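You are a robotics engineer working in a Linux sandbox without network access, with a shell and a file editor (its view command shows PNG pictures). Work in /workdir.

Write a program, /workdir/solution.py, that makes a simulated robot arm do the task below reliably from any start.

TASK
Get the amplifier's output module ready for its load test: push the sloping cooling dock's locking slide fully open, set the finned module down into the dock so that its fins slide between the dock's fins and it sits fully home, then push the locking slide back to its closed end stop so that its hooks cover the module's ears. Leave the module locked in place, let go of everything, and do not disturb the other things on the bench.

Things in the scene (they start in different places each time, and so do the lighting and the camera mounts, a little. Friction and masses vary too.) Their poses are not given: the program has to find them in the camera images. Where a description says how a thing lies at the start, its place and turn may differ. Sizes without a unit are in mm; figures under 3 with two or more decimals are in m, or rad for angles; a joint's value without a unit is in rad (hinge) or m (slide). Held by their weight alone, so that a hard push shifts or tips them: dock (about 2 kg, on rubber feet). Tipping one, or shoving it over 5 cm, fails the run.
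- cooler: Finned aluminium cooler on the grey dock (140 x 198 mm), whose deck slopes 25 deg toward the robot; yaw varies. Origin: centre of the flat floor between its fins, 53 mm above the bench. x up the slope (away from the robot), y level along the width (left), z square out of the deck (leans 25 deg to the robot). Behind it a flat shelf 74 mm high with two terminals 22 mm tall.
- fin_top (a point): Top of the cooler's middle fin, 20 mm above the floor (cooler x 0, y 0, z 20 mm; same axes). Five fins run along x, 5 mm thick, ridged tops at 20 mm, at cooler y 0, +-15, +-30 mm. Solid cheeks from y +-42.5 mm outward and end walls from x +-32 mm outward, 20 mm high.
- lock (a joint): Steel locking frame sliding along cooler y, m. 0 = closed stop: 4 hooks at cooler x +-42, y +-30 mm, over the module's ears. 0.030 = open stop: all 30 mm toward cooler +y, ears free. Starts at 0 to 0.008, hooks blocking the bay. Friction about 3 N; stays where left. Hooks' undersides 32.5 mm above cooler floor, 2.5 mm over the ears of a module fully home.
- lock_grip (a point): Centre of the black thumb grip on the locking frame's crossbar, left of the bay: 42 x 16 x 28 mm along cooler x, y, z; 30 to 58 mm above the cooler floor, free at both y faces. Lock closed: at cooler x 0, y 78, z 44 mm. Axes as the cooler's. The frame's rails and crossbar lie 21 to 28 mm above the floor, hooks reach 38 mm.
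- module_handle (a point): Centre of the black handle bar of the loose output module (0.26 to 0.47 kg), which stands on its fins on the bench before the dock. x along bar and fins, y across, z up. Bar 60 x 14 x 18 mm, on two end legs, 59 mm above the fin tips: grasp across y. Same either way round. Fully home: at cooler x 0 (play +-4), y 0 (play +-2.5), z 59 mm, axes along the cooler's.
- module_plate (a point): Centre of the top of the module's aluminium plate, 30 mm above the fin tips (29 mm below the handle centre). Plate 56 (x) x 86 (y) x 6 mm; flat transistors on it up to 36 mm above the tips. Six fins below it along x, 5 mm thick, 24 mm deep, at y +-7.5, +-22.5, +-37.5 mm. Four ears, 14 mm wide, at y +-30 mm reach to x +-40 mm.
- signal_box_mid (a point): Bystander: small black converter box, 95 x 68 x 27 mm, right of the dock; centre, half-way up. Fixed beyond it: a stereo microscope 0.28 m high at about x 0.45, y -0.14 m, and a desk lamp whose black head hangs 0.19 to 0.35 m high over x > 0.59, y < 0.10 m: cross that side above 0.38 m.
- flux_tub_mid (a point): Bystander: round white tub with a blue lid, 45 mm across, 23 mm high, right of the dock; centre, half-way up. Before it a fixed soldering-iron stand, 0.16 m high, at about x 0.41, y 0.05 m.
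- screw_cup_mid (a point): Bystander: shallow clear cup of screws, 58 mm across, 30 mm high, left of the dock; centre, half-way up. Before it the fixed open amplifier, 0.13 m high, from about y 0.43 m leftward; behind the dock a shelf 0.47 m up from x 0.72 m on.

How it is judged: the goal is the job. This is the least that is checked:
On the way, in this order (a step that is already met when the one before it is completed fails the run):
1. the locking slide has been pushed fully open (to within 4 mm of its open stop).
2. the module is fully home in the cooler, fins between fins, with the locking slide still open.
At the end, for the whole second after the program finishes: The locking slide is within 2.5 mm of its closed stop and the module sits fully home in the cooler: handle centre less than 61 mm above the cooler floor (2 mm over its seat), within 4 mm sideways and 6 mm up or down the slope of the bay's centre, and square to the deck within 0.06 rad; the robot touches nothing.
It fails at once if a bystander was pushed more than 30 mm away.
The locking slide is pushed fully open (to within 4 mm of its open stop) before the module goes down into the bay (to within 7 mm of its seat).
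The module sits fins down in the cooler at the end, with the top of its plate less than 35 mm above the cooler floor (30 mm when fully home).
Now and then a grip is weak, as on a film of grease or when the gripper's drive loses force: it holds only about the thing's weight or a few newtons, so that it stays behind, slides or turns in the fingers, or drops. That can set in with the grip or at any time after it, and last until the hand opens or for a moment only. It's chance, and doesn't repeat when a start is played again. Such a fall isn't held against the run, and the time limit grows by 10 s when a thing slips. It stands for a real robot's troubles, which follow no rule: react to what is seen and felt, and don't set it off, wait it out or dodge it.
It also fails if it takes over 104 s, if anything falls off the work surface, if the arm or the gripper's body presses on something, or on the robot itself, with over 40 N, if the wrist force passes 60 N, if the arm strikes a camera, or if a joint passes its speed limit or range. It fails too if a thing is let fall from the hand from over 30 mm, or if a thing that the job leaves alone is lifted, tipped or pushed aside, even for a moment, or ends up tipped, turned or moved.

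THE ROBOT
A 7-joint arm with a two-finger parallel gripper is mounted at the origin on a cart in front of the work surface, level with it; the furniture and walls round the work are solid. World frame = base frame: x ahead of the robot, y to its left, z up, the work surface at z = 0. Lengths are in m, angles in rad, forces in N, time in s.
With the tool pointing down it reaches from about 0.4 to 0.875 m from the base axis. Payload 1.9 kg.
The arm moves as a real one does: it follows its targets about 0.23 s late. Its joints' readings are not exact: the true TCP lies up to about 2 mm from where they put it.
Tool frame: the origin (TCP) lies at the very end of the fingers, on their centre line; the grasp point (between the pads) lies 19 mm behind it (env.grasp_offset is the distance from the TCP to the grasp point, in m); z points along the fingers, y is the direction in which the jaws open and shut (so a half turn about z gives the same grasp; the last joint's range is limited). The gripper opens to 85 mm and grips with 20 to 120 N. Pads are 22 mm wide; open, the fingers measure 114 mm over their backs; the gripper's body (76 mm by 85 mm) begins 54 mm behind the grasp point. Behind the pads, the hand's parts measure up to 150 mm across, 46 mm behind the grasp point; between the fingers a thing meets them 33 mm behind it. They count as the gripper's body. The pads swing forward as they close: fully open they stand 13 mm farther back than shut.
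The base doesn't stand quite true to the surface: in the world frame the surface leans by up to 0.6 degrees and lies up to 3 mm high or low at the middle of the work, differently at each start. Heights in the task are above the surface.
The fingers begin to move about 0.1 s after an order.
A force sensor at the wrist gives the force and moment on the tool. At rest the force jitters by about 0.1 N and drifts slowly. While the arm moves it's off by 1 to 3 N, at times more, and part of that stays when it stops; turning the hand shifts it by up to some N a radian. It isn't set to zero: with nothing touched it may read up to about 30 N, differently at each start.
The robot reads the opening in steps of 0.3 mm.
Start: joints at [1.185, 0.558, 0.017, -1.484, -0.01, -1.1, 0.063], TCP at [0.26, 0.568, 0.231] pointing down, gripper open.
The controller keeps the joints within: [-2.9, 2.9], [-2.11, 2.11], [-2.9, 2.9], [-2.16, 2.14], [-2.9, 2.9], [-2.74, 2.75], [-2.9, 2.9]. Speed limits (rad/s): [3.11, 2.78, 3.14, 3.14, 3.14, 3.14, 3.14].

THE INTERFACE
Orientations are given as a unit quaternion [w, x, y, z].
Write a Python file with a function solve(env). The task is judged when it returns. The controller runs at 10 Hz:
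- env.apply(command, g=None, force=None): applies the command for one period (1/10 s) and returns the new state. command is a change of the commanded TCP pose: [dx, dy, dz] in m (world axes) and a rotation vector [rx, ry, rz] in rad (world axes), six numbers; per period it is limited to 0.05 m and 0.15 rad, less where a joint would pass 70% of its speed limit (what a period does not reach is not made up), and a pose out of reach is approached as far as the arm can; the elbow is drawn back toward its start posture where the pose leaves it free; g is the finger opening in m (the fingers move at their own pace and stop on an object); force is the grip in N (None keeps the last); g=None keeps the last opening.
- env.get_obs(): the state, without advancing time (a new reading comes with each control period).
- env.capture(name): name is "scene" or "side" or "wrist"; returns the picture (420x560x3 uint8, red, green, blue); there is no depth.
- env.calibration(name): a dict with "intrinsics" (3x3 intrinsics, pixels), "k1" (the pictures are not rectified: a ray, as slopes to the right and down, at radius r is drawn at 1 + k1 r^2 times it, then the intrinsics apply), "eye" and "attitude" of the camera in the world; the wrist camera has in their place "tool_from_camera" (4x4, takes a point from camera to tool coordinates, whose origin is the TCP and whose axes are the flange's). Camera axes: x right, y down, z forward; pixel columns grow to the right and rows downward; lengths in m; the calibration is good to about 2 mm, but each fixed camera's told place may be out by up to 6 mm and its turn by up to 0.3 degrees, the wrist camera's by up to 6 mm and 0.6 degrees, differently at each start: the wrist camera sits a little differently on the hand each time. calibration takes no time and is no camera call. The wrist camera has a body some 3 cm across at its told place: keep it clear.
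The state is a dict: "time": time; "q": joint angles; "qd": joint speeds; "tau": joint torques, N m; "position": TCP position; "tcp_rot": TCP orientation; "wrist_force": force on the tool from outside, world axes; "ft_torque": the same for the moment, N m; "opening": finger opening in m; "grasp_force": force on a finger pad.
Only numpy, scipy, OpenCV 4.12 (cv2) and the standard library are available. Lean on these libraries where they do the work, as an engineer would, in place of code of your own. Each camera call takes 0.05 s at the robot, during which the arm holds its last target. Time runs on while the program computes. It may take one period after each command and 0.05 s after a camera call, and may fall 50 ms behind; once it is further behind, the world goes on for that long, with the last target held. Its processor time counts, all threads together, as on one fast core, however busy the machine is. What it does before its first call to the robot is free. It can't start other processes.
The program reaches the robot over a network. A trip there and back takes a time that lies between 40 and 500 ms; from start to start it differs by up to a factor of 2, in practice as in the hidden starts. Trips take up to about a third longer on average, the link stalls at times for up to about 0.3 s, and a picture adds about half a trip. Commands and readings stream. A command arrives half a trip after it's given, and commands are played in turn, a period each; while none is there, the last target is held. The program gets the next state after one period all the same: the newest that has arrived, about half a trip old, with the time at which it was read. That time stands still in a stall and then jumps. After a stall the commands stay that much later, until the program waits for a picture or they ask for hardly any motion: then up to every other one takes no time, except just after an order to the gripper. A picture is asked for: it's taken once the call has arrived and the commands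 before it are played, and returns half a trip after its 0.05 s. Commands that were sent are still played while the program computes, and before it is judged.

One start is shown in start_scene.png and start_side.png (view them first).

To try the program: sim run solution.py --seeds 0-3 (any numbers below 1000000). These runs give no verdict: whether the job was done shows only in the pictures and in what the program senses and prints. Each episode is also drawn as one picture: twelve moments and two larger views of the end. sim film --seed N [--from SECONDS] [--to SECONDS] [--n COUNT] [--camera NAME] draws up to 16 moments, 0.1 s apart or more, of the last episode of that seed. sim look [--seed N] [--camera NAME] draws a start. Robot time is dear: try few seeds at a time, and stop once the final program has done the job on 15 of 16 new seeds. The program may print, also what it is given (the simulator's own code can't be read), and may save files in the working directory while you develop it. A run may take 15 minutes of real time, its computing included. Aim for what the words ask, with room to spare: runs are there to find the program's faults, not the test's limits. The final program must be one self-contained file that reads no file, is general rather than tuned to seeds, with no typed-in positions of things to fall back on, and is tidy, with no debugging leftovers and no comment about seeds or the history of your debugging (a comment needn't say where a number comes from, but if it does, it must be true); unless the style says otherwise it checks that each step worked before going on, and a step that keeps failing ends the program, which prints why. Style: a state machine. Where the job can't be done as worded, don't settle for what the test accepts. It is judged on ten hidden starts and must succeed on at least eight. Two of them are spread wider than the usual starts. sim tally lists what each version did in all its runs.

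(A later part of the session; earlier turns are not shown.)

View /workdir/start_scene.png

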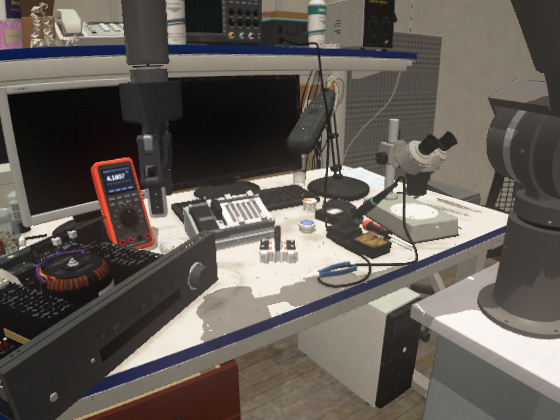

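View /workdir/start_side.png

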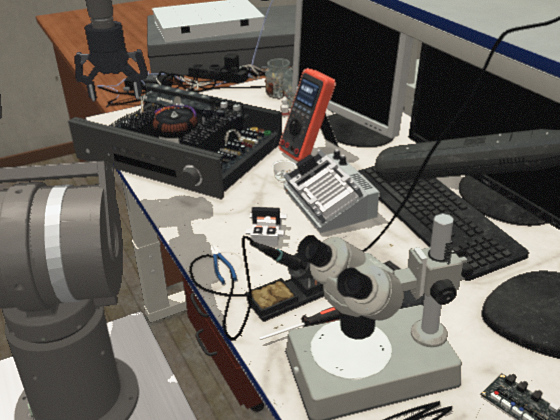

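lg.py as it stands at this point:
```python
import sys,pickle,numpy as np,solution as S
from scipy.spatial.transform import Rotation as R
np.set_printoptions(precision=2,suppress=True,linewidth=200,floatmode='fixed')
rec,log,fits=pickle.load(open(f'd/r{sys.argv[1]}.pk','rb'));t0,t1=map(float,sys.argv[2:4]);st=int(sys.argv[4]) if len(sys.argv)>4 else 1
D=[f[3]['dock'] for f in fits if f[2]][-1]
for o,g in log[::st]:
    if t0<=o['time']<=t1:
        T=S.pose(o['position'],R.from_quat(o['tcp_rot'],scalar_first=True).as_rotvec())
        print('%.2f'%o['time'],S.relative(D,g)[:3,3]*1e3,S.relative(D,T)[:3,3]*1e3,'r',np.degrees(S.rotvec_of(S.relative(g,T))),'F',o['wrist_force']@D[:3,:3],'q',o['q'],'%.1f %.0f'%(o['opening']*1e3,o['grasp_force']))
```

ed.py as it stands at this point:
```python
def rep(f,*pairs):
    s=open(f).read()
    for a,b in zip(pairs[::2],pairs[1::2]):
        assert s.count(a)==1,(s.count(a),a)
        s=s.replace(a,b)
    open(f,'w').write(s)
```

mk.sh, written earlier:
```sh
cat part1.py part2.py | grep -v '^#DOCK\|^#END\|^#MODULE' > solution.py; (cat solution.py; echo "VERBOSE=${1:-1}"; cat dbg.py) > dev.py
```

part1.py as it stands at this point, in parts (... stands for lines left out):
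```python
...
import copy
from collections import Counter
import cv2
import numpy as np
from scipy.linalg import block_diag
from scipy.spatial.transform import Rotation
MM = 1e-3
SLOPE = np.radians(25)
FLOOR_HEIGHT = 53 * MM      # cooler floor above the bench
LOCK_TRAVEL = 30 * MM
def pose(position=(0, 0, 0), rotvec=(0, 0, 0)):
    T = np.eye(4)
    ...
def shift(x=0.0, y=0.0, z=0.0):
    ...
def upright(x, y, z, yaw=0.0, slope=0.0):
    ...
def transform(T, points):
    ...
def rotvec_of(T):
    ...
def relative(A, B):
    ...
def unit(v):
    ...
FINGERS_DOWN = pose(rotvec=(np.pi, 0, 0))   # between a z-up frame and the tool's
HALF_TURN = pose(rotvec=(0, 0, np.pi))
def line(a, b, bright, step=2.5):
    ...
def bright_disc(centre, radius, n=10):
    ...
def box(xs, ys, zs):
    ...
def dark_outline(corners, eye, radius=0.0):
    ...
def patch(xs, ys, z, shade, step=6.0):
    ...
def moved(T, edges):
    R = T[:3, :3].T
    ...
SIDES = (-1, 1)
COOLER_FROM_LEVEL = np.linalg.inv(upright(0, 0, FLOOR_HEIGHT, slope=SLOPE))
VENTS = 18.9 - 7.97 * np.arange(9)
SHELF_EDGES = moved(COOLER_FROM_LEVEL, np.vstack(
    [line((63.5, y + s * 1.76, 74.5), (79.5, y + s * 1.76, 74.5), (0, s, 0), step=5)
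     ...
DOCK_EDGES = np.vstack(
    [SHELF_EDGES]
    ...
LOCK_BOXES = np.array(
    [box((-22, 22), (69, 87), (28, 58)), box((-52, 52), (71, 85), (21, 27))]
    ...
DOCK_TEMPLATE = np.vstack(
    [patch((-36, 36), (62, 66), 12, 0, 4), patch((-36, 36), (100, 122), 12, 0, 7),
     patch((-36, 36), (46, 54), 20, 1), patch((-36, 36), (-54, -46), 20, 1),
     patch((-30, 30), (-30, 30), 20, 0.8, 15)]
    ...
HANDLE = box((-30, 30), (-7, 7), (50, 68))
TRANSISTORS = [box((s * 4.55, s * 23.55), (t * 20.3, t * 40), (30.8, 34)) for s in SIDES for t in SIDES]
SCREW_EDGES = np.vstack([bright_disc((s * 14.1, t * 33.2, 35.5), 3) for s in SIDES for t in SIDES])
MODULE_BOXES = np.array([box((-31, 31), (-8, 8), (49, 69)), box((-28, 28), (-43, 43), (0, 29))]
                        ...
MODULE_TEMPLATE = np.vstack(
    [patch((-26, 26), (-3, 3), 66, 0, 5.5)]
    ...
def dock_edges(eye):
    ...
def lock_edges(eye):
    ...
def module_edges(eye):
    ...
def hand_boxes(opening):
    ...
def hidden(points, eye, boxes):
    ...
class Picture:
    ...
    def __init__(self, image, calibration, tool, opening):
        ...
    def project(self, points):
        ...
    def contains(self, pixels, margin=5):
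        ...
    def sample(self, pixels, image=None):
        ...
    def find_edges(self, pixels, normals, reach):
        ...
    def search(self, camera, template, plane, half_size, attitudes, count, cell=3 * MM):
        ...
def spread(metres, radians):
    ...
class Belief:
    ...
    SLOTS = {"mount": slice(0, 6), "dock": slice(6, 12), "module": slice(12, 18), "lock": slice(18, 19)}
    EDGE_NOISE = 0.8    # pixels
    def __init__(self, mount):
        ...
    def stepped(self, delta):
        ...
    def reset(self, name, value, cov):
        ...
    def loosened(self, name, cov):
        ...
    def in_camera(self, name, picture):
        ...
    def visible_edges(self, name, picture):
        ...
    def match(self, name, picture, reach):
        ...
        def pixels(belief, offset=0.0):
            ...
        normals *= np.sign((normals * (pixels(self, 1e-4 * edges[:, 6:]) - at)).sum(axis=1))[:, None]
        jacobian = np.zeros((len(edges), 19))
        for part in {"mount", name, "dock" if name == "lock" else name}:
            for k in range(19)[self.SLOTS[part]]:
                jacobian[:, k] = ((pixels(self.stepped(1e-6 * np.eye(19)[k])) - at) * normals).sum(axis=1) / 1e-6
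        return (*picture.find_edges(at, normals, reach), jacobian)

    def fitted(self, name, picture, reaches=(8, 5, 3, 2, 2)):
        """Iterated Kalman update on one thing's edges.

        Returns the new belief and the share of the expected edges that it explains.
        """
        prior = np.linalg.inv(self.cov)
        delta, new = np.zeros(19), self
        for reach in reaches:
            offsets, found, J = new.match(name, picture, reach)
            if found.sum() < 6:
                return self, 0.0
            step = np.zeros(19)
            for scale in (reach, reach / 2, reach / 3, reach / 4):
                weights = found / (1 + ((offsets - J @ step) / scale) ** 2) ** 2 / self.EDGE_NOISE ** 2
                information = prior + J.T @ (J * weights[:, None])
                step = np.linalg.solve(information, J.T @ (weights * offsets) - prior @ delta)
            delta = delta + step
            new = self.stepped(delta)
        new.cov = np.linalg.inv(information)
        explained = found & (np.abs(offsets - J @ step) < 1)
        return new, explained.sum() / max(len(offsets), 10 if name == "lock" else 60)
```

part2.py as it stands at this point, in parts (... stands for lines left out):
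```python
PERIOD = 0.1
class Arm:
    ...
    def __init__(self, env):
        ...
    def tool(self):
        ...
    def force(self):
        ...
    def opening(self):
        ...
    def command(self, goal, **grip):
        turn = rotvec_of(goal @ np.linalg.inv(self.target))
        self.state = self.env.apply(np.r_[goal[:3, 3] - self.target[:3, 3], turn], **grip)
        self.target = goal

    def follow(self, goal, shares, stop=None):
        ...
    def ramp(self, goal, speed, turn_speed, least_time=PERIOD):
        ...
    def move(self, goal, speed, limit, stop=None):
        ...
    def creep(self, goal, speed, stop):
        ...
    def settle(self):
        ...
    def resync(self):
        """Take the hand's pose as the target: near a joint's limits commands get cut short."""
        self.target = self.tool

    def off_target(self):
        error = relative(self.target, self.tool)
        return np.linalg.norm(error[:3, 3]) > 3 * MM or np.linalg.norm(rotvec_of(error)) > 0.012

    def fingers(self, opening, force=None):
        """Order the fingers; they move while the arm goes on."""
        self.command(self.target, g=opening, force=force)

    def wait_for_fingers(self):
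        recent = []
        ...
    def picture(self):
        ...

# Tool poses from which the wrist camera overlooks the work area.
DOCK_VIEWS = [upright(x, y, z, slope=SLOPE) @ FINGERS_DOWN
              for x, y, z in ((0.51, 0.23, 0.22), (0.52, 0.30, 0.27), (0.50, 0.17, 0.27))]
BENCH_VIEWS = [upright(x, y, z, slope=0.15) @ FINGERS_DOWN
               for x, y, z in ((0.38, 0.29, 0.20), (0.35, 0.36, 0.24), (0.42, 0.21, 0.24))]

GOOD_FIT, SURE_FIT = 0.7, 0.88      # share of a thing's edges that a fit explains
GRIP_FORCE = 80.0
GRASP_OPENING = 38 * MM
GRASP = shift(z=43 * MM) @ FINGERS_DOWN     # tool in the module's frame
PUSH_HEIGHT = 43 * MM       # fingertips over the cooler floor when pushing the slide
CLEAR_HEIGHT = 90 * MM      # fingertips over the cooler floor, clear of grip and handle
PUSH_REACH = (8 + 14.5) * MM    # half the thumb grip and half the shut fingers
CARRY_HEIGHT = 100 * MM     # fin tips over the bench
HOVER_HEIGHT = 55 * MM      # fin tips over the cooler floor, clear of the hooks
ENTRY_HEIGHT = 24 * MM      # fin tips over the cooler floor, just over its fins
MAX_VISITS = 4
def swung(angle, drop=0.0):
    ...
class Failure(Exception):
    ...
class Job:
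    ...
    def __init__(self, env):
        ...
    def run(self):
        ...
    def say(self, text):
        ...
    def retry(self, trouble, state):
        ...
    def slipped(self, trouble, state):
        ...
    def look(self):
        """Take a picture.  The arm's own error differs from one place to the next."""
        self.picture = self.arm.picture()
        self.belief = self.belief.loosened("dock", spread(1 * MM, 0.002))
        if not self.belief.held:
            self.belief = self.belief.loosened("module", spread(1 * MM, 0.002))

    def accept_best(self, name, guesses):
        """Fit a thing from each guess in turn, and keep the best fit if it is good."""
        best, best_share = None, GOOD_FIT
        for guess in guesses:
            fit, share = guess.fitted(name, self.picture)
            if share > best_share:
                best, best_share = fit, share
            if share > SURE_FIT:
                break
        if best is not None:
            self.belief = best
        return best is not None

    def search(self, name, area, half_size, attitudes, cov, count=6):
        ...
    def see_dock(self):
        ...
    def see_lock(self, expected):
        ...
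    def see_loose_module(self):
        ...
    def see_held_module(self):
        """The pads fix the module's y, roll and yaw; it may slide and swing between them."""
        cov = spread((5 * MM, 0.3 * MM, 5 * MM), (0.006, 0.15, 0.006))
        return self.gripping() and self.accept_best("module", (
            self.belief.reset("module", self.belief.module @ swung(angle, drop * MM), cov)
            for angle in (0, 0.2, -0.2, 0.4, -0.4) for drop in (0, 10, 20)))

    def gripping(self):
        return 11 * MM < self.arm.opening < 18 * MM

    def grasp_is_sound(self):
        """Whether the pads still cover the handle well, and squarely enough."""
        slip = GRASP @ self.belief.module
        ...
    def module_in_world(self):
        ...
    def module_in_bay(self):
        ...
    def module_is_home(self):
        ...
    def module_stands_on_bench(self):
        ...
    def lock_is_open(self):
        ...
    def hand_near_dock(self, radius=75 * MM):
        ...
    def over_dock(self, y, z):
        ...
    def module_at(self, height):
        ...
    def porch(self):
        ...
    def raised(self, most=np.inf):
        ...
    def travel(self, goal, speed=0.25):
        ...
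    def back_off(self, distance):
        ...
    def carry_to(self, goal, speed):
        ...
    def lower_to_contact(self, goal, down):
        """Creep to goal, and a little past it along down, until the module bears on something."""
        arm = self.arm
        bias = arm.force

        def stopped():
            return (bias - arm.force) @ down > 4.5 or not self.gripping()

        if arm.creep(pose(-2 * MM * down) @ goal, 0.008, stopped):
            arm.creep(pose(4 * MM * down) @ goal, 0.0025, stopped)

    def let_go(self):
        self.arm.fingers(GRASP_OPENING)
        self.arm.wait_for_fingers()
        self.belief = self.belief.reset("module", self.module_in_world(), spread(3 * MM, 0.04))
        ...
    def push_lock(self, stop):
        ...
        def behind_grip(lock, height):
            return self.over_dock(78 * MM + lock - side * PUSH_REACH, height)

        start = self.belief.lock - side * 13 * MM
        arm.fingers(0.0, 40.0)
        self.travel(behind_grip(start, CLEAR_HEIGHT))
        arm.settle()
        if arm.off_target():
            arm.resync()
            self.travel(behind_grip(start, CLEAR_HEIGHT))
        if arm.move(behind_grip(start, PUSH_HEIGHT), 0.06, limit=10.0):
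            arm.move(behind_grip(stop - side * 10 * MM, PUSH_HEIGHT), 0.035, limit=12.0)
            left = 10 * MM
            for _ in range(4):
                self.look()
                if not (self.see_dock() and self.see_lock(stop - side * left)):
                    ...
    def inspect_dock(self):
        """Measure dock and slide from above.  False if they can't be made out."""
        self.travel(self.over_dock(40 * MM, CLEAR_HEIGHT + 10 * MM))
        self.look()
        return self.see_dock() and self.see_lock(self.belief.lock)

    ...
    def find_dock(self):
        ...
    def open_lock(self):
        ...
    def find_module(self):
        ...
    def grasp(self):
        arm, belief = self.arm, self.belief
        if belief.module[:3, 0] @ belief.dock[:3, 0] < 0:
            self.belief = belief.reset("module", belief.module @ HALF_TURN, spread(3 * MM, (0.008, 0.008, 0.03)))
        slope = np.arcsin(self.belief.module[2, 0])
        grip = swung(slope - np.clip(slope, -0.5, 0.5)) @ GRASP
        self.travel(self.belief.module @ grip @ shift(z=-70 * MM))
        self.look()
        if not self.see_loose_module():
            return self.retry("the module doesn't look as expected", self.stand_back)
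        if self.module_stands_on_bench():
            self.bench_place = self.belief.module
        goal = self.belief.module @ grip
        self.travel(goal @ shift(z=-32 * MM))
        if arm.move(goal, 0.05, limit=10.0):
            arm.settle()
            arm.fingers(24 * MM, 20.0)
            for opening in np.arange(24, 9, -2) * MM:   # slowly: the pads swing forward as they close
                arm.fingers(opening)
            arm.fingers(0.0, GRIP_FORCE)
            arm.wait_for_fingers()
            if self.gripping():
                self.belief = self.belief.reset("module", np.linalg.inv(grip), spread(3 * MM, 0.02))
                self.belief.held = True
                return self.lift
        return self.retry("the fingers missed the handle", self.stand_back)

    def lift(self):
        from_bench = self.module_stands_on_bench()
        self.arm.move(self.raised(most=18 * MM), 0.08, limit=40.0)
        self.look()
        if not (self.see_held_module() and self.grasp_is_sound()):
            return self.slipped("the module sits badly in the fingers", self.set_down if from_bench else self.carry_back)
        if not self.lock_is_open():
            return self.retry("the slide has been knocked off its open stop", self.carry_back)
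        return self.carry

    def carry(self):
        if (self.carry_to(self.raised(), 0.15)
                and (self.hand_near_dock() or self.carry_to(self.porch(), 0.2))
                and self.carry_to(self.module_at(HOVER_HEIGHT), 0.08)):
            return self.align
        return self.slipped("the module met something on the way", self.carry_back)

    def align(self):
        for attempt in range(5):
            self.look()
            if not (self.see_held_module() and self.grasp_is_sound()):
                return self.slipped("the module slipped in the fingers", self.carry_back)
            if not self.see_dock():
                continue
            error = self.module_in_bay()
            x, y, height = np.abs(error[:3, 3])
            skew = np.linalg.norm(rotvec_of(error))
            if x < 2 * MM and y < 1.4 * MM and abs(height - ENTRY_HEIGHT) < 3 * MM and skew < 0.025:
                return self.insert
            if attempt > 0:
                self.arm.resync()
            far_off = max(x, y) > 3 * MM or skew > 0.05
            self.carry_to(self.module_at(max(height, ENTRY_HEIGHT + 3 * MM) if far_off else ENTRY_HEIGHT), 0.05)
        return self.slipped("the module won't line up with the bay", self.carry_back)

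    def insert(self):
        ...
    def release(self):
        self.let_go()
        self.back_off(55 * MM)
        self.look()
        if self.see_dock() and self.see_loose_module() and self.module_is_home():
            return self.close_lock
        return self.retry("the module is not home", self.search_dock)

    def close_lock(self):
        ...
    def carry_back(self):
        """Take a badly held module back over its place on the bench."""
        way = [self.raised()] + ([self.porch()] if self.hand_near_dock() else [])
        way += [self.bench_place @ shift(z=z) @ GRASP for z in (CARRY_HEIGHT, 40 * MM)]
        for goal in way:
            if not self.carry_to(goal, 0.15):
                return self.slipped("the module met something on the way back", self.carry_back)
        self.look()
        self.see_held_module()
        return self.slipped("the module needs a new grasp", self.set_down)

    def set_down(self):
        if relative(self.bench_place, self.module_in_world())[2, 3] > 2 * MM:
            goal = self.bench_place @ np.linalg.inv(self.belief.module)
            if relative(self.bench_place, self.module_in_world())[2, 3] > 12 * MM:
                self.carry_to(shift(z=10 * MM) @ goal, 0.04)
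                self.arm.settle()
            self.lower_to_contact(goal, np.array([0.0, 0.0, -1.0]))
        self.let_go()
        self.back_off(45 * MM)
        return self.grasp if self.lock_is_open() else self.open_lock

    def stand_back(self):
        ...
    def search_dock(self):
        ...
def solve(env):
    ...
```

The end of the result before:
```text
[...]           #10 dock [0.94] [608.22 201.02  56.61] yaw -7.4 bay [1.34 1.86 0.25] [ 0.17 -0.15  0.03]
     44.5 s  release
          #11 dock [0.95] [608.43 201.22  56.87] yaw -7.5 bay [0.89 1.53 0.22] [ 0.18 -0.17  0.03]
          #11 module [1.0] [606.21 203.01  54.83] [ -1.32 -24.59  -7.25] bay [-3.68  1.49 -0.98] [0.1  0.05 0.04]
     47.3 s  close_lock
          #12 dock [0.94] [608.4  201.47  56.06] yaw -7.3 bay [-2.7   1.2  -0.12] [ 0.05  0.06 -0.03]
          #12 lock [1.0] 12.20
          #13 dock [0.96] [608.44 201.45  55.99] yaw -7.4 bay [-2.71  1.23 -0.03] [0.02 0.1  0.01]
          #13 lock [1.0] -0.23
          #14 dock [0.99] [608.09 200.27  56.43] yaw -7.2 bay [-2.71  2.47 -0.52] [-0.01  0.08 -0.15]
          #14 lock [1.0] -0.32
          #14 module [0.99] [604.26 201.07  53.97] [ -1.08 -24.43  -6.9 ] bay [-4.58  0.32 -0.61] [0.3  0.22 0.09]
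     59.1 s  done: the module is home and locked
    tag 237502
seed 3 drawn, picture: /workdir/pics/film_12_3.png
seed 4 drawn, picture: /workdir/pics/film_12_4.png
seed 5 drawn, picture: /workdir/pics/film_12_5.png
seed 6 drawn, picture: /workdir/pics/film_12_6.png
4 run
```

```bash
cd /workdir; cat > pk.py <<'E'
import sys,pickle,numpy as np
for t in sys.argv[1:]:
    rec,log,fits=pickle.load(open(f'd/r{t}.pk','rb'))
    T=np.array([o['time'] for o,g in log]);F=np.array([o['wrist_force'] for o,g in log]);q=np.array([o['q'] for o,g in log])
    d=np.array([np.linalg.norm(F[i]-np.median(F[max(0,i-30):i+30],axis=0)) for i in range(len(F))])
    print(t,'q4 %.2f'%q[:,3].min(),[(round(float(T[i]),1),round(d[i])) for i in range(len(d)) if d[i]>7 and d[i]==d[max(0,i-10):i+10].max()])
E
python3 pk.py 257356 244395 251281 237502;  python3 lg.py 251281 39.5 42.8 | sed 's/ r \[[^]]*\]//; s/ q \[[^]]*\]//'; python3 lg.py 251281 25 27.5 | sed 's/ r \[[^]]*\]//; s/ q \[[^]]*\]//'
```

View /workdir/pics/film_12_5.png

```text
257356 q4 -1.98 [(14.1, 11), (25.6, 9), (35.3, 25), (49.2, 26)]
244395 q4 -1.99 [(14.5, 10), (40.6, 19)]
251281 q4 -2.09 [(41.4, 25)]
237502 q4 -1.98 [(14.4, 11), (42.9, 24), (56.8, 8)]
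39.55 [ 0.41 -0.13 44.07] [ 1.06  0.21 46.08] F [-0.22 -7.04 -4.82] 12.7 78
39.65 [ 0.41 -0.13 43.82] [ 1.05  0.19 45.76] F [-0.31 -7.00 -4.84] 12.7 78
39.75 [ 0.41 -0.13 43.57] [ 1.04  0.19 45.50] F [-0.48 -7.03 -4.74] 12.7 78
39.85 [ 0.41 -0.13 43.32] [ 1.00  0.18 45.23] F [-0.39 -7.00 -4.76] 12.7 78
39.95 [ 0.41 -0.13 43.07] [ 0.97  0.15 44.97] F [-0.36 -7.07 -4.67] 12.7 78
40.05 [ 0.41 -0.13 42.82] [ 0.93  0.12 44.71] F [-0.37 -7.09 -4.68] 12.7 78
40.15 [ 0.41 -0.13 42.57] [ 0.90  0.09 44.45] F [-0.29 -7.12 -4.71] 12.7 78
40.25 [ 0.41 -0.13 42.32] [ 0.87  0.07 44.20] F [-0.35 -7.18 -4.85] 12.7 78
40.35 [ 0.41 -0.13 42.07] [ 0.84  0.04 43.95] F [-0.37 -7.17 -4.70] 12.7 78
40.44 [ 0.41 -0.13 41.82] [ 0.69  0.04 43.71] F [-0.32 -7.24 -4.72] 12.7 78
40.55 [ 0.41 -0.13 41.57] [ 0.67  0.02 43.44] F [-0.14 -7.03 -4.67] 12.7 78
40.65 [ 0.41 -0.14 41.32] [ 0.64 -0.01 43.19] F [-0.19 -7.09 -4.60] 12.7 78
40.75 [ 0.41 -0.14 41.07] [ 0.59 -0.08 42.98] F [-0.75 -7.66 -0.65] 12.7 79
40.85 [ 0.41 -0.14 40.82] [ 0.54 -0.18 42.84] F [-1.68 -8.24  4.76] 12.7 79
40.95 [ 0.54 -0.18 42.84] [ 0.47 -0.23 42.73] F [-2.76 -8.46 11.45] 12.7 80
41.05 [ 0.54 -0.18 42.84] [ 0.41 -0.24 42.65] F [-3.60 -8.63 17.00] 12.7 81
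41.14 [ 0.54 -0.18 42.84] [ 0.35 -0.26 42.58] F [-4.25 -8.57 22.48] 12.7 82
41.25 [ 0.54 -0.18 42.84] [ 0.35 -0.26 42.57] F [-4.24 -8.61 22.81] 12.7 82
41.35 [ 0.54 -0.18 42.84] [ 0.34 -0.26 42.57] F [-4.38 -8.62 22.95] 12.7 82
41.44 [ 0.54 -0.18 42.84] [ 0.34 -0.26 42.57] F [-4.23 -8.66 22.88] 12.7 82
42.02 [ 0.54 -0.18 42.84] [ 0.34 -0.26 42.57] F [-4.24 -8.70 22.78] 12.7 82
42.12 [ 0.54 -0.18 42.84] [ 0.34 -0.26 42.57] F [-4.26 -8.68 22.84] 12.7 82
42.23 [ 0.54 -0.18 42.84] [ 0.34 -0.26 42.57] F [-4.30 -8.63 22.92] 12.7 82
42.33 [ 0.54 -0.18 42.84] [ 1.21  0.22 42.49] F [ 1.46 -7.11 -1.14] 23.4 0
42.42 [ 0.54 -0.18 42.84] [ 1.55  0.44 42.51] F [ 1.35 -7.30 -1.11] 37.4 0
42.52 [ 0.54 -0.18 42.84] [ 1.54  0.44 42.51] F [ 1.13 -7.27 -1.11] 38.0 0
42.62 [ 0.54 -0.18 42.84] [ 1.54  0.44 42.51] F [ 1.20 -7.20 -1.18] 38.0 0
42.73 [ 0.54 -0.18 42.84] [ 1.37  0.90 42.58] F [ 1.18 -6.92 -1.23] 38.0 0
25.08 [-159.21  156.24   58.38] [-158.40  156.29   60.18] F [ 0.39 -7.00 -1.48] 38.0 0
25.18 [-159.21  156.24   58.38] [-158.85  156.08   59.63] F [ 0.55 -7.13 -1.34] 38.0 0
25.28 [-159.21  156.24   58.38] [-159.19  155.81   59.45] F [ 0.30 -7.15 -1.33] 38.0 0
25.38 [-159.21  156.24   58.38] [-159.54  155.48   59.37] F [ 0.26 -6.96 -1.27] 38.0 0
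25.48 [-159.21  156.24   58.38] [-159.90  155.15   59.28] F [ 0.33 -6.95 -1.21] 38.0 0
25.58 [-159.21  156.24   58.38] [-160.23  154.84   59.21] F [ 0.19 -6.83 -1.22] 38.0 0
25.68 [-159.21  156.24   58.38] [-160.50  154.57   59.16] F [ 0.47 -6.84 -1.26] 38.0 0
25.78 [-159.21  156.24   58.38] [-160.80  154.27   59.13] F [ 0.19 -6.98 -1.32] 29.7 0
25.88 [-159.21  156.24   58.38] [-160.30  154.80   59.07] F [ 0.23 -6.93 -0.94] 23.9 0
25.98 [-159.21  156.24   58.38] [-159.24  155.94   59.02] F [ 0.41 -6.97 -1.26] 22.0 0
26.08 [-159.21  156.24   58.38] [-158.91  156.35   59.00] F [-0.60 -7.47 -0.81] 20.1 0
26.18 [-159.21  156.24   58.38] [-158.73  156.61   58.97] F [-0.46 -7.24 -1.31] 18.1 0
26.28 [-159.21  156.24   58.38] [-158.51  156.82   58.93] F [-0.73 -7.26 -1.56] 16.0 0
26.38 [-159.21  156.24   58.38] [-158.54  156.79   59.00] F [-0.80 -6.70 -1.79] 14.0 0
26.48 [-159.21  156.24   58.38] [-158.50  156.78   59.05] F [-1.00 -6.84 -3.85] 13.8 20
26.58 [-159.21  156.24   58.38] [-158.41  156.76   59.18] F [ 0.26 -7.05  1.45] 12.7 78
26.68 [-159.21  156.24   58.38] [-158.47  156.66   59.20] F [ 1.91 -5.06  1.03] 12.7 79
26.78 [-159.21  156.24   58.38] [-158.46  156.67   59.20] F [ 0.76 -6.79  3.28] 12.7 79
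26.88 [-159.21  156.24   58.38] [-158.47  156.67   59.19] F [ 1.10 -6.88  4.14] 12.7 79
26.98 [-159.21  156.24   58.38] [-158.46  156.67   59.19] F [ 1.13 -6.90  3.97] 12.7 79
27.08 [-159.21  156.24   58.38] [-158.46  156.67   59.19] F [ 1.12 -6.91  3.93] 12.7 79
27.18 [-159.21  156.24   58.38] [-158.46  156.67   59.19] F [ 1.09 -6.85  4.02] 12.7 79
27.28 [-158.02  156.25   60.92] [-158.46  156.67   59.19] F [ 1.11 -6.83  4.05] 12.7 79
27.38 [-155.40  156.29   66.53] [-158.46  156.67   59.19] F [ 1.14 -6.82  3.91] 12.7 79
27.48 [-152.79  156.33   72.14] [-158.45  156.67   59.20] F [ 1.08 -6.85  3.59] 12.7 79
```

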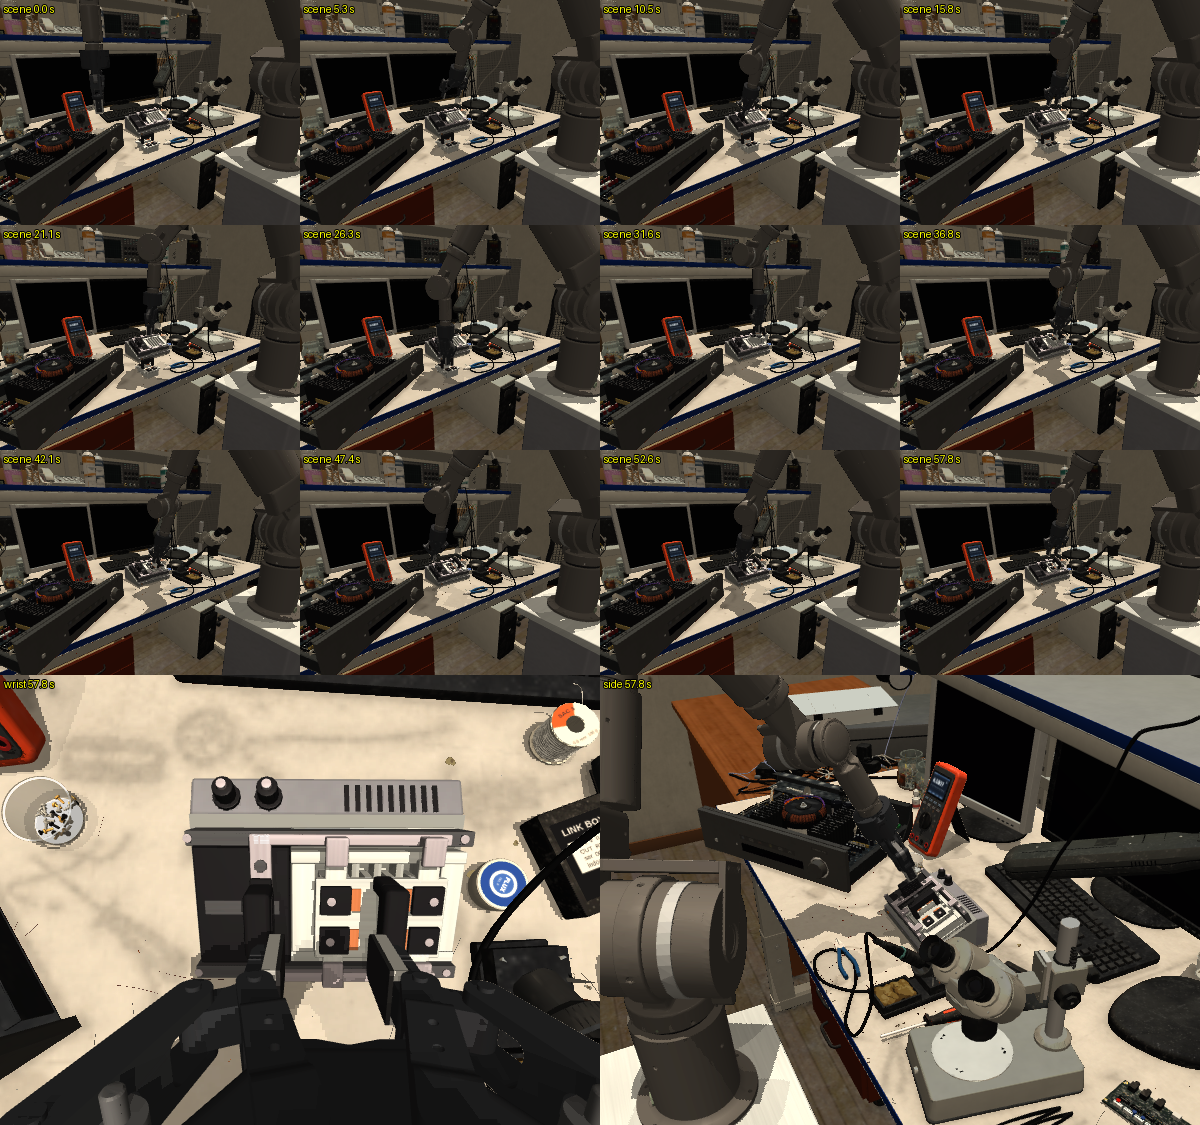

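```bash
cd /workdir; python3 - <<'E'
from ed import rep
rep('part1.py',
'''    def fitted(self, name, picture, reaches=(8, 5, 3, 2, 2)):
        """Iterated Kalman update on one thing's edges.
''','''    def fitted(self, name, picture, start=None):
        """Iterated Kalman update on one thing's edges, begun at the pose start if given.
''',
'''        delta, new = np.zeros(19), self
        for reach in reaches:''','''        delta = np.zeros(19)
        if start is not None:
            way = relative(getattr(self, name), start)
            delta[self.SLOTS[name]] = np.r_[way[:3, 3], rotvec_of(way)]
        new = self.stepped(delta)
        for reach in (8, 5, 3, 2, 2):''')
s=open('part2.py').read()
a=s.index('    def accept_best');b=s.index('    def gripping')
s=s[:a]+'''    def accept_best(self, name, fits):
        """Go through the fits of a thing, and keep the best if it is good."""
        best, best_share = None, GOOD_FIT
        for fit, share in fits:
            if share > best_share:
                best, best_share = fit, share
            if share > SURE_FIT:
                break
        if best is not None:
            self.belief = best
        return best is not None

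    def candidates(self, name, area, half_size, attitudes, count):
        template = DOCK_TEMPLATE if name == "dock" else MODULE_TEMPLATE
        camera = self.picture.tool @ self.belief.mount
        return self.picture.search(camera, template, area, half_size, attitudes, count)

    def search(self, name, area, half_size, attitudes, cov, count=6):
        """Find a thing whose place is not known."""
        return self.accept_best(name, (self.belief.reset(name, T, cov).fitted(name, self.picture)
                                       for T in self.candidates(name, area, half_size, attitudes, count)))

    def see(self, name):
        """Measure the dock or the loose module, at its believed place or near it."""
        def fits():
            yield self.belief.fitted(name, self.picture)
            loose = self.belief.loosened(name, spread(2 * MM, 0.02))
            attitudes = [upright(0, 0, 0, yaw) for yaw in (-0.1, -0.05, 0, 0.05, 0.1)]
            for T in self.candidates(name, getattr(loose, name), 25 * MM, attitudes, 3):
                yield loose.fitted(name, self.picture, start=T)

        return self.accept_best(name, fits())

    def see_lock(self, expected):
        places = sorted(np.linspace(0, LOCK_TRAVEL, 7), key=lambda y: abs(y - expected))
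        return self.accept_best("lock", (self.belief.reset("lock", y, (5 * MM) ** 2).fitted("lock", self.picture)
                                         for y in places))

    def see_held_module(self):
        """The pads fix the module's y, roll and yaw; it may slide and swing between them."""
        cov = spread((5 * MM, 0.3 * MM, 5 * MM), (0.006, 0.15, 0.006))
        guesses = (self.belief.module @ swung(angle, drop * MM)
                   for angle in (0, 0.2, -0.2, 0.4, -0.4) for drop in (0, 10, 20))
        return self.gripping() and self.accept_best(
            "module", (self.belief.reset("module", T, cov).fitted("module", self.picture) for T in guesses))

'''+s[b:]
s=s.replace('self.see_dock()','self.see("dock")').replace('self.see_loose_module()','self.see("module")')
open('part2.py','w').write(s)
rep('part2.py',
'''            self.belief = self.belief.loosened("module", spread(1 * MM, 0.002))''','''            self.belief = self.belief.loosened("module", spread(1.5 * MM, 0.01))''',
'GOOD_FIT, SURE_FIT = 0.7, 0.88 ','GOOD_FIT, SURE_FIT = 0.7, 0.82 ',
'''GRIP_FORCE = 80.0
''','''FIRM_GRIP = 60.0            # for carrying
LIGHT_GRIP = 22.0           # near contact: the handle slides before a jam builds up force
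''',
'arm.fingers(24 * MM, 20.0)','arm.fingers(24 * MM, LIGHT_GRIP)',
'''            arm.fingers(0.0, GRIP_FORCE)
''','''            arm.fingers(0.0)
''',
'''        self.arm.move(self.raised(most=18 * MM), 0.08, limit=40.0)
''','''        self.arm.command(self.raised(most=1 * MM), force=FIRM_GRIP)
        self.arm.move(self.raised(most=17 * MM), 0.08, limit=40.0)
''',
'''    def align(self):
''','''    def align(self):
        self.arm.fingers(0.0, LIGHT_GRIP)
''',
'''        way = [self.raised()] +''','''        self.arm.fingers(0.0, FIRM_GRIP)
        way = [self.raised()] +''',
'''            goal = self.bench_place @ np.linalg.inv(self.belief.module)
''','''            self.arm.fingers(0.0, LIGHT_GRIP)
            goal = self.bench_place @ np.linalg.inv(self.belief.module)
''',
'''        if arm.creep(pose(-2 * MM * down) @ goal, 0.008, stopped):
            arm.creep(pose(4 * MM * down) @ goal, 0.0025, stopped)''','''        if arm.creep(pose(-1.5 * MM * down) @ goal, 0.008, stopped):
            arm.creep(pose(3.5 * MM * down) @ goal, 0.0018, stopped)''',
'''    def fingers(self, opening, force=None):''','''    def fingers(self, opening, force=None):''',
'''        self.target = goal

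''','''        self.target = goal

''')
E
cat >> dbg.py <<'E'

if INJECT:
    _c=Arm.command;_st=dict(n=-1)
    def _cmd(self,goal,**g):
        if _st['n']>=0:
            _st['n']+=1;k=_st['n']-INJECT[1]
            if k==1: g=dict(g=INJECT[2]);print('   INJECT',self.state['time'])
            if k==1+INJECT[3]: g=dict(g=0.0)
        _c(self,goal,**g)
    Arm.command=_cmd
    _s=Job.say
    def _say(self,t):
        if t==INJECT[0] and _st['n']<0: _st['n']=0
        _s(self,t)
    Job.say=_say
E
sed -i 's/echo "VERBOSE=${1:-1}"/echo "VERBOSE=${1:-1};INJECT=${2:-None}"/' mk.sh
sh mk.sh 1 "('align',2,.02,3)"; sim run dev.py --seeds 7-8 | grep -v ' lock \['; sh mk.sh 1 "('carry',28,.02,3)"; sim run dev.py --seeds 9 | grep -v ' lock \['
```

```text
seed 7: ran (71.02 s, 0.92 s of it while the program computed)
  peaks (forces smoothed over 0.04 s; joint_speed as a share of its limit): {'wrist_N': 13.26, 'joint_speed': 0.44}
  printed:
      0.0 s  find_dock
          #0 dock [0.96] [586.75 208.93  56.07] yaw 5.8
          #1 dock [0.97] [587.02 208.18  55.88] yaw 5.8
      6.2 s  open_lock
          #2 dock [0.88] [587.35 208.49  56.22] yaw 5.8
          #3 dock [0.96] [587.34 208.46  56.14] yaw 5.8
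          #4 dock [0.98] [587.18 208.23  56.17] yaw 5.7
     15.5 s  find_module
          #5 module [1.0] [433.2  193.85  -0.35] [ -0.01  -0.09 101.17]
     18.5 s  grasp
          #6 module [1.0] [435.82 194.29   0.42] [  0.29   0.06 -78.74]
     26.3 s  lift
          #7 module [0.97] [0.79 0.02 0.  ] [-0.02 -0.41  0.14]
     27.9 s  carry
     31.9 s  align
       INJECT 32.125
     33.7 s  the module left the fingers
     33.7 s  stand_back
     35.2 s  search_dock
          #9 dock [0.76, 0.76, 0.17, 0.76] [587.07 206.87  55.68] yaw 5.6
          #9 module [0.98] [553.92 200.95  69.54] [ 0.44 16.94  5.09] bay [-24.84  -2.59  27.03] [ 1.05 41.96 -0.81]
     36.7 s  grasp
          #10 module [0.99] [553.6  201.93  69.44] [ 0.36 16.93  5.23] bay [-25.    -1.61  26.93] [ 0.99 41.94 -0.66]
     43.7 s  lift
          #11 module [0.97] [ 0.46 -0.05 -0.03] [-0.09 -0.53  0.09] bay [-23.58  -2.36  45.31] [ 0.87 41.28 -0.55]
     45.3 s  carry
     46.9 s  align
          #12 module [0.97] [ 0.29 -0.07 -0.06] [-0.13 -0.59  0.11] bay [ 0.58  0.31 55.64] [-0.02 -0.23  0.02]
          #12 dock [0.91] [588.32 207.01  56.41] yaw 5.6 bay [-0.68  0.44 55.43] [ 0.01 -0.24 -0.  ]
          #13 module [0.96] [-0.03 -0.08  0.19] [-0.17 -0.08  0.1 ] bay [ 0.37  1.05 24.59] [ 0.05  0.44 -0.03]
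          #13 dock [0.94] [587.91 206.87  56.03] yaw 5.6 bay [ 0.93  1.16 24.75] [ 0.05  0.43 -0.06]
     50.5 s  insert
          #14 module [0.97] [-0.04 -0.03  0.23] [-0.06  0.13  0.17] bay [ 0.46  0.85 -0.63] [0.19 0.11 0.02]
          #14 dock [0.87] [588.12 206.67  56.25] yaw 5.6 bay [ 0.19  1.04 -0.75] [0.22 0.09 0.01]
     56.2 s  release
          #15 dock [0.92] [587.87 206.57  56.25] yaw 5.6 bay [ 1.45  0.8  -0.35] [ 0.17 -0.02  0.03]
          #15 module [1.0] [585.4  207.69  53.96] [  1.62 -25.01   5.49] bay [-3.73  1.36 -1.17] [ 0.28  0.   -0.14]
     58.7 s  close_lock
          #16 dock [0.92] [588.16 206.91  56.24] yaw 5.7 bay [-3.4   1.05 -0.93] [ 0.22  0.04 -0.19]
          #17 dock [0.95] [588.08 206.95  56.13] yaw 5.7 bay [-3.28  1.   -0.87] [ 0.2   0.12 -0.14]
          #18 dock [0.97] [588.14 206.81  56.41] yaw 5.7 bay [-3.44  1.15 -1.1 ] [ 0.2   0.03 -0.17]
          #18 module [0.99] [584.14 206.73  53.47] [  1.63 -24.72   5.68] bay [-4.87  0.31 -0.98] [ 0.26  0.31 -0.02]
     69.6 s  done: the module is home and locked
    tag 274025
seed 8: stopped at 39.77 s: the arm or the gripper's body pressed on something with over 40 N (arm wrist2 on shelf_c0) (39.77 s, 0.83 s of it while the program computed)
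  peaks (forces smoothed over 0.04 s; joint_speed as a share of its limit): {'wrist_N': 10.18, 'joint_speed': 0.43}
  printed:
      0.0 s  find_dock
          #0 dock [0.96] [598.76 252.98  53.92] yaw -0.5
          #1 dock [0.98] [598.14 253.64  54.01] yaw -0.4
      6.7 s  open_lock
          #2 dock [0.92] [597.87 253.9   54.38] yaw -0.3
          #3 dock [0.97] [597.31 254.05  53.8 ] yaw -0.4
          #4 dock [0.96] [597.61 254.13  54.17] yaw -0.5
     15.9 s  find_module
          #5 module [1.0] [449.12 244.52  -0.52] [ 0.17  0.11 99.81]
     18.5 s  grasp
          #6 module [1.0] [452.15 244.17   0.14] [ -0.13   0.34 -80.14]
     26.7 s  lift
          #7 module [0.99] [ 1.1   0.04 -0.76] [ 0.03 -1.23 -0.08]
     28.7 s  carry
     32.5 s  align
       INJECT 32.725
     34.7 s  the module left the fingers
     34.7 s  stand_back
     36.3 s  search_dock
          #9 dock [0.78, 0.78, 0.78, 0.78] [597.33 251.7   53.91] yaw -0.4
          #9 module [1.0] [557.96 253.04  68.38] [-3.47 20.69  1.71] bay [-29.82   1.    30.22] [-2.9  45.44  2.91]
     37.9 s  grasp
seed 7 drawn, picture: /workdir/pics/film_14_7.png
seed 8 drawn, picture: /workdir/pics/film_14_8.png
2 run
seed 9: ran (69.34 s, 0.78 s of it while the program computed)
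  peaks (forces smoothed over 0.04 s; joint_speed as a share of its limit): {'wrist_N': 29.4, 'joint_speed': 0.45}
  printed:
      0.0 s  find_dock
          #0 dock [0.92] [591.82 224.55  54.67] yaw -1.6
          #1 dock [0.97] [591.2  224.03  54.23] yaw -1.4
      6.2 s  open_lock
          #2 dock [0.97] [590.26 224.13  53.81] yaw -1.4
          #3 dock [0.98] [590.27 224.21  53.8 ] yaw -1.4
          #4 dock [0.92] [590.56 224.14  54.1 ] yaw -1.4
     15.2 s  find_module
          #5 module [0.98] [376.72 341.89  -0.22] [-0.15  0.06  6.62]
     17.9 s  grasp
          #6 module [1.0] [376.25 341.71  -0.07] [-0.12  0.08  6.74]
     24.0 s  lift
          #7 module [0.97] [ 0.5  -0.06 -0.39] [ 0.   -1.17  0.08]
     25.8 s  carry
       INJECT 28.5583
     29.1 s  the module left the fingers
     29.1 s  stand_back
     30.5 s  search_dock
          #8 dock [0.83] [590.89 226.61  54.08] yaw -1.5
          #8 module [0.95] [546.89 229.77  70.13] [-17.29  14.25  -5.3 ] bay [-33.59   1.95  33.3 ] [-18.01  38.65   0.04]
     32.0 s  grasp
          #9 module [1.0] [546.53 230.88  68.53] [-17.54  14.36  -5.1 ] bay [-33.97   3.03  32.4 ] [-18.24  38.74   0.28]
     38.7 s  lift
          #10 module [0.99] [-0.07  0.02  0.22] [ 0.05 -0.75  0.01] bay [-32.96   3.38  51.49] [-18.17  37.85   0.41]
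     40.4 s  carry
     42.0 s  align
          #11 module [0.99] [-0.39 -0.03  0.3 ] [ 0.04 -0.41  0.06] bay [ 0.6   0.47 55.83] [0.02 0.19 0.06]
          #11 dock [0.94] [590.43 226.42  53.51] yaw -1.5 bay [ 0.96  0.66 55.5 ] [0.04 0.22 0.08]
          #12 module [0.97] [-0.69 -0.07  0.39] [-0.01  0.03  0.11] bay [ 1.4  -1.62 24.58] [-0.12  0.3  -0.12]
          #12 dock [0.92] [590.96 226.23  53.6 ] yaw -1.6 bay [ 0.89 -1.43 24.71] [-0.07  0.3  -0.06]
          #13 module [0.99] [-0.51 -0.08  0.25] [-0.03 -0.3   0.08] bay [-0.29  2.22 24.15] [ 0.1  -0.36  0.14]
          #13 dock [0.94] [590.7  226.55  53.68] yaw -1.5 bay [-0.09  1.9  23.98] [ 0.13 -0.34  0.06]
          #14 module [0.99] [-0.44 -0.08  0.28] [-0.02 -0.38  0.08] bay [-0.57 -0.52 23.85] [-0.07  0.02 -0.  ]
          #14 dock [0.94] [590.74 226.76  53.74] yaw -1.5 bay [-0.66 -0.74 23.8 ] [-0.07 -0.04  0.01]
     49.2 s  insert
          #15 module [0.99] [-0.25 -0.03  0.41] [ 0.01 -0.42  0.07] bay [-0.71  0.09 -0.36] [ 0.04  0.09 -0.03]
          #15 dock [0.9] [590.73 226.64  53.79] yaw -1.5 bay [-0.74  0.2  -0.41] [ 0.05  0.11 -0.03]
     54.3 s  release
          #16 dock [0.94] [590.92 226.56  53.95] yaw -1.5 bay [-0.8   0.79 -0.63] [ 0.05  0.1  -0.04]
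          #16 module [1.0] [588.32 227.21  51.83] [ -0.43 -24.92  -1.59] bay [-3.63  0.59 -0.85] [ 0.11 -0.12 -0.11]
     56.8 s  close_lock
          #17 dock [0.94] [590.31 226.93  53.13] yaw -1.4 bay [-2.39  0.22 -0.35] [ 0.06 -0.08 -0.12]
          #18 dock [0.97] [590.54 226.81  53.06] yaw -1.4 bay [-2.57  0.33 -0.18] [ 0.04 -0.06 -0.14]
          #19 dock [0.97] [590.53 225.93  53.43] yaw -1.2 bay [-2.74  1.23 -0.51] [ 0.02 -0.03 -0.31]
          #19 module [0.99] [586.49 225.43  50.98] [ -0.25 -24.55  -1.08] bay [-4.71 -0.58 -0.54] [0.3 0.3 0.1]
     67.9 s  done: the module is home and locked
    tag 259063
seed 9 drawn, picture: /workdir/pics/film_15_9.png
1 run
```

View /workdir/pics/film_14_8.png

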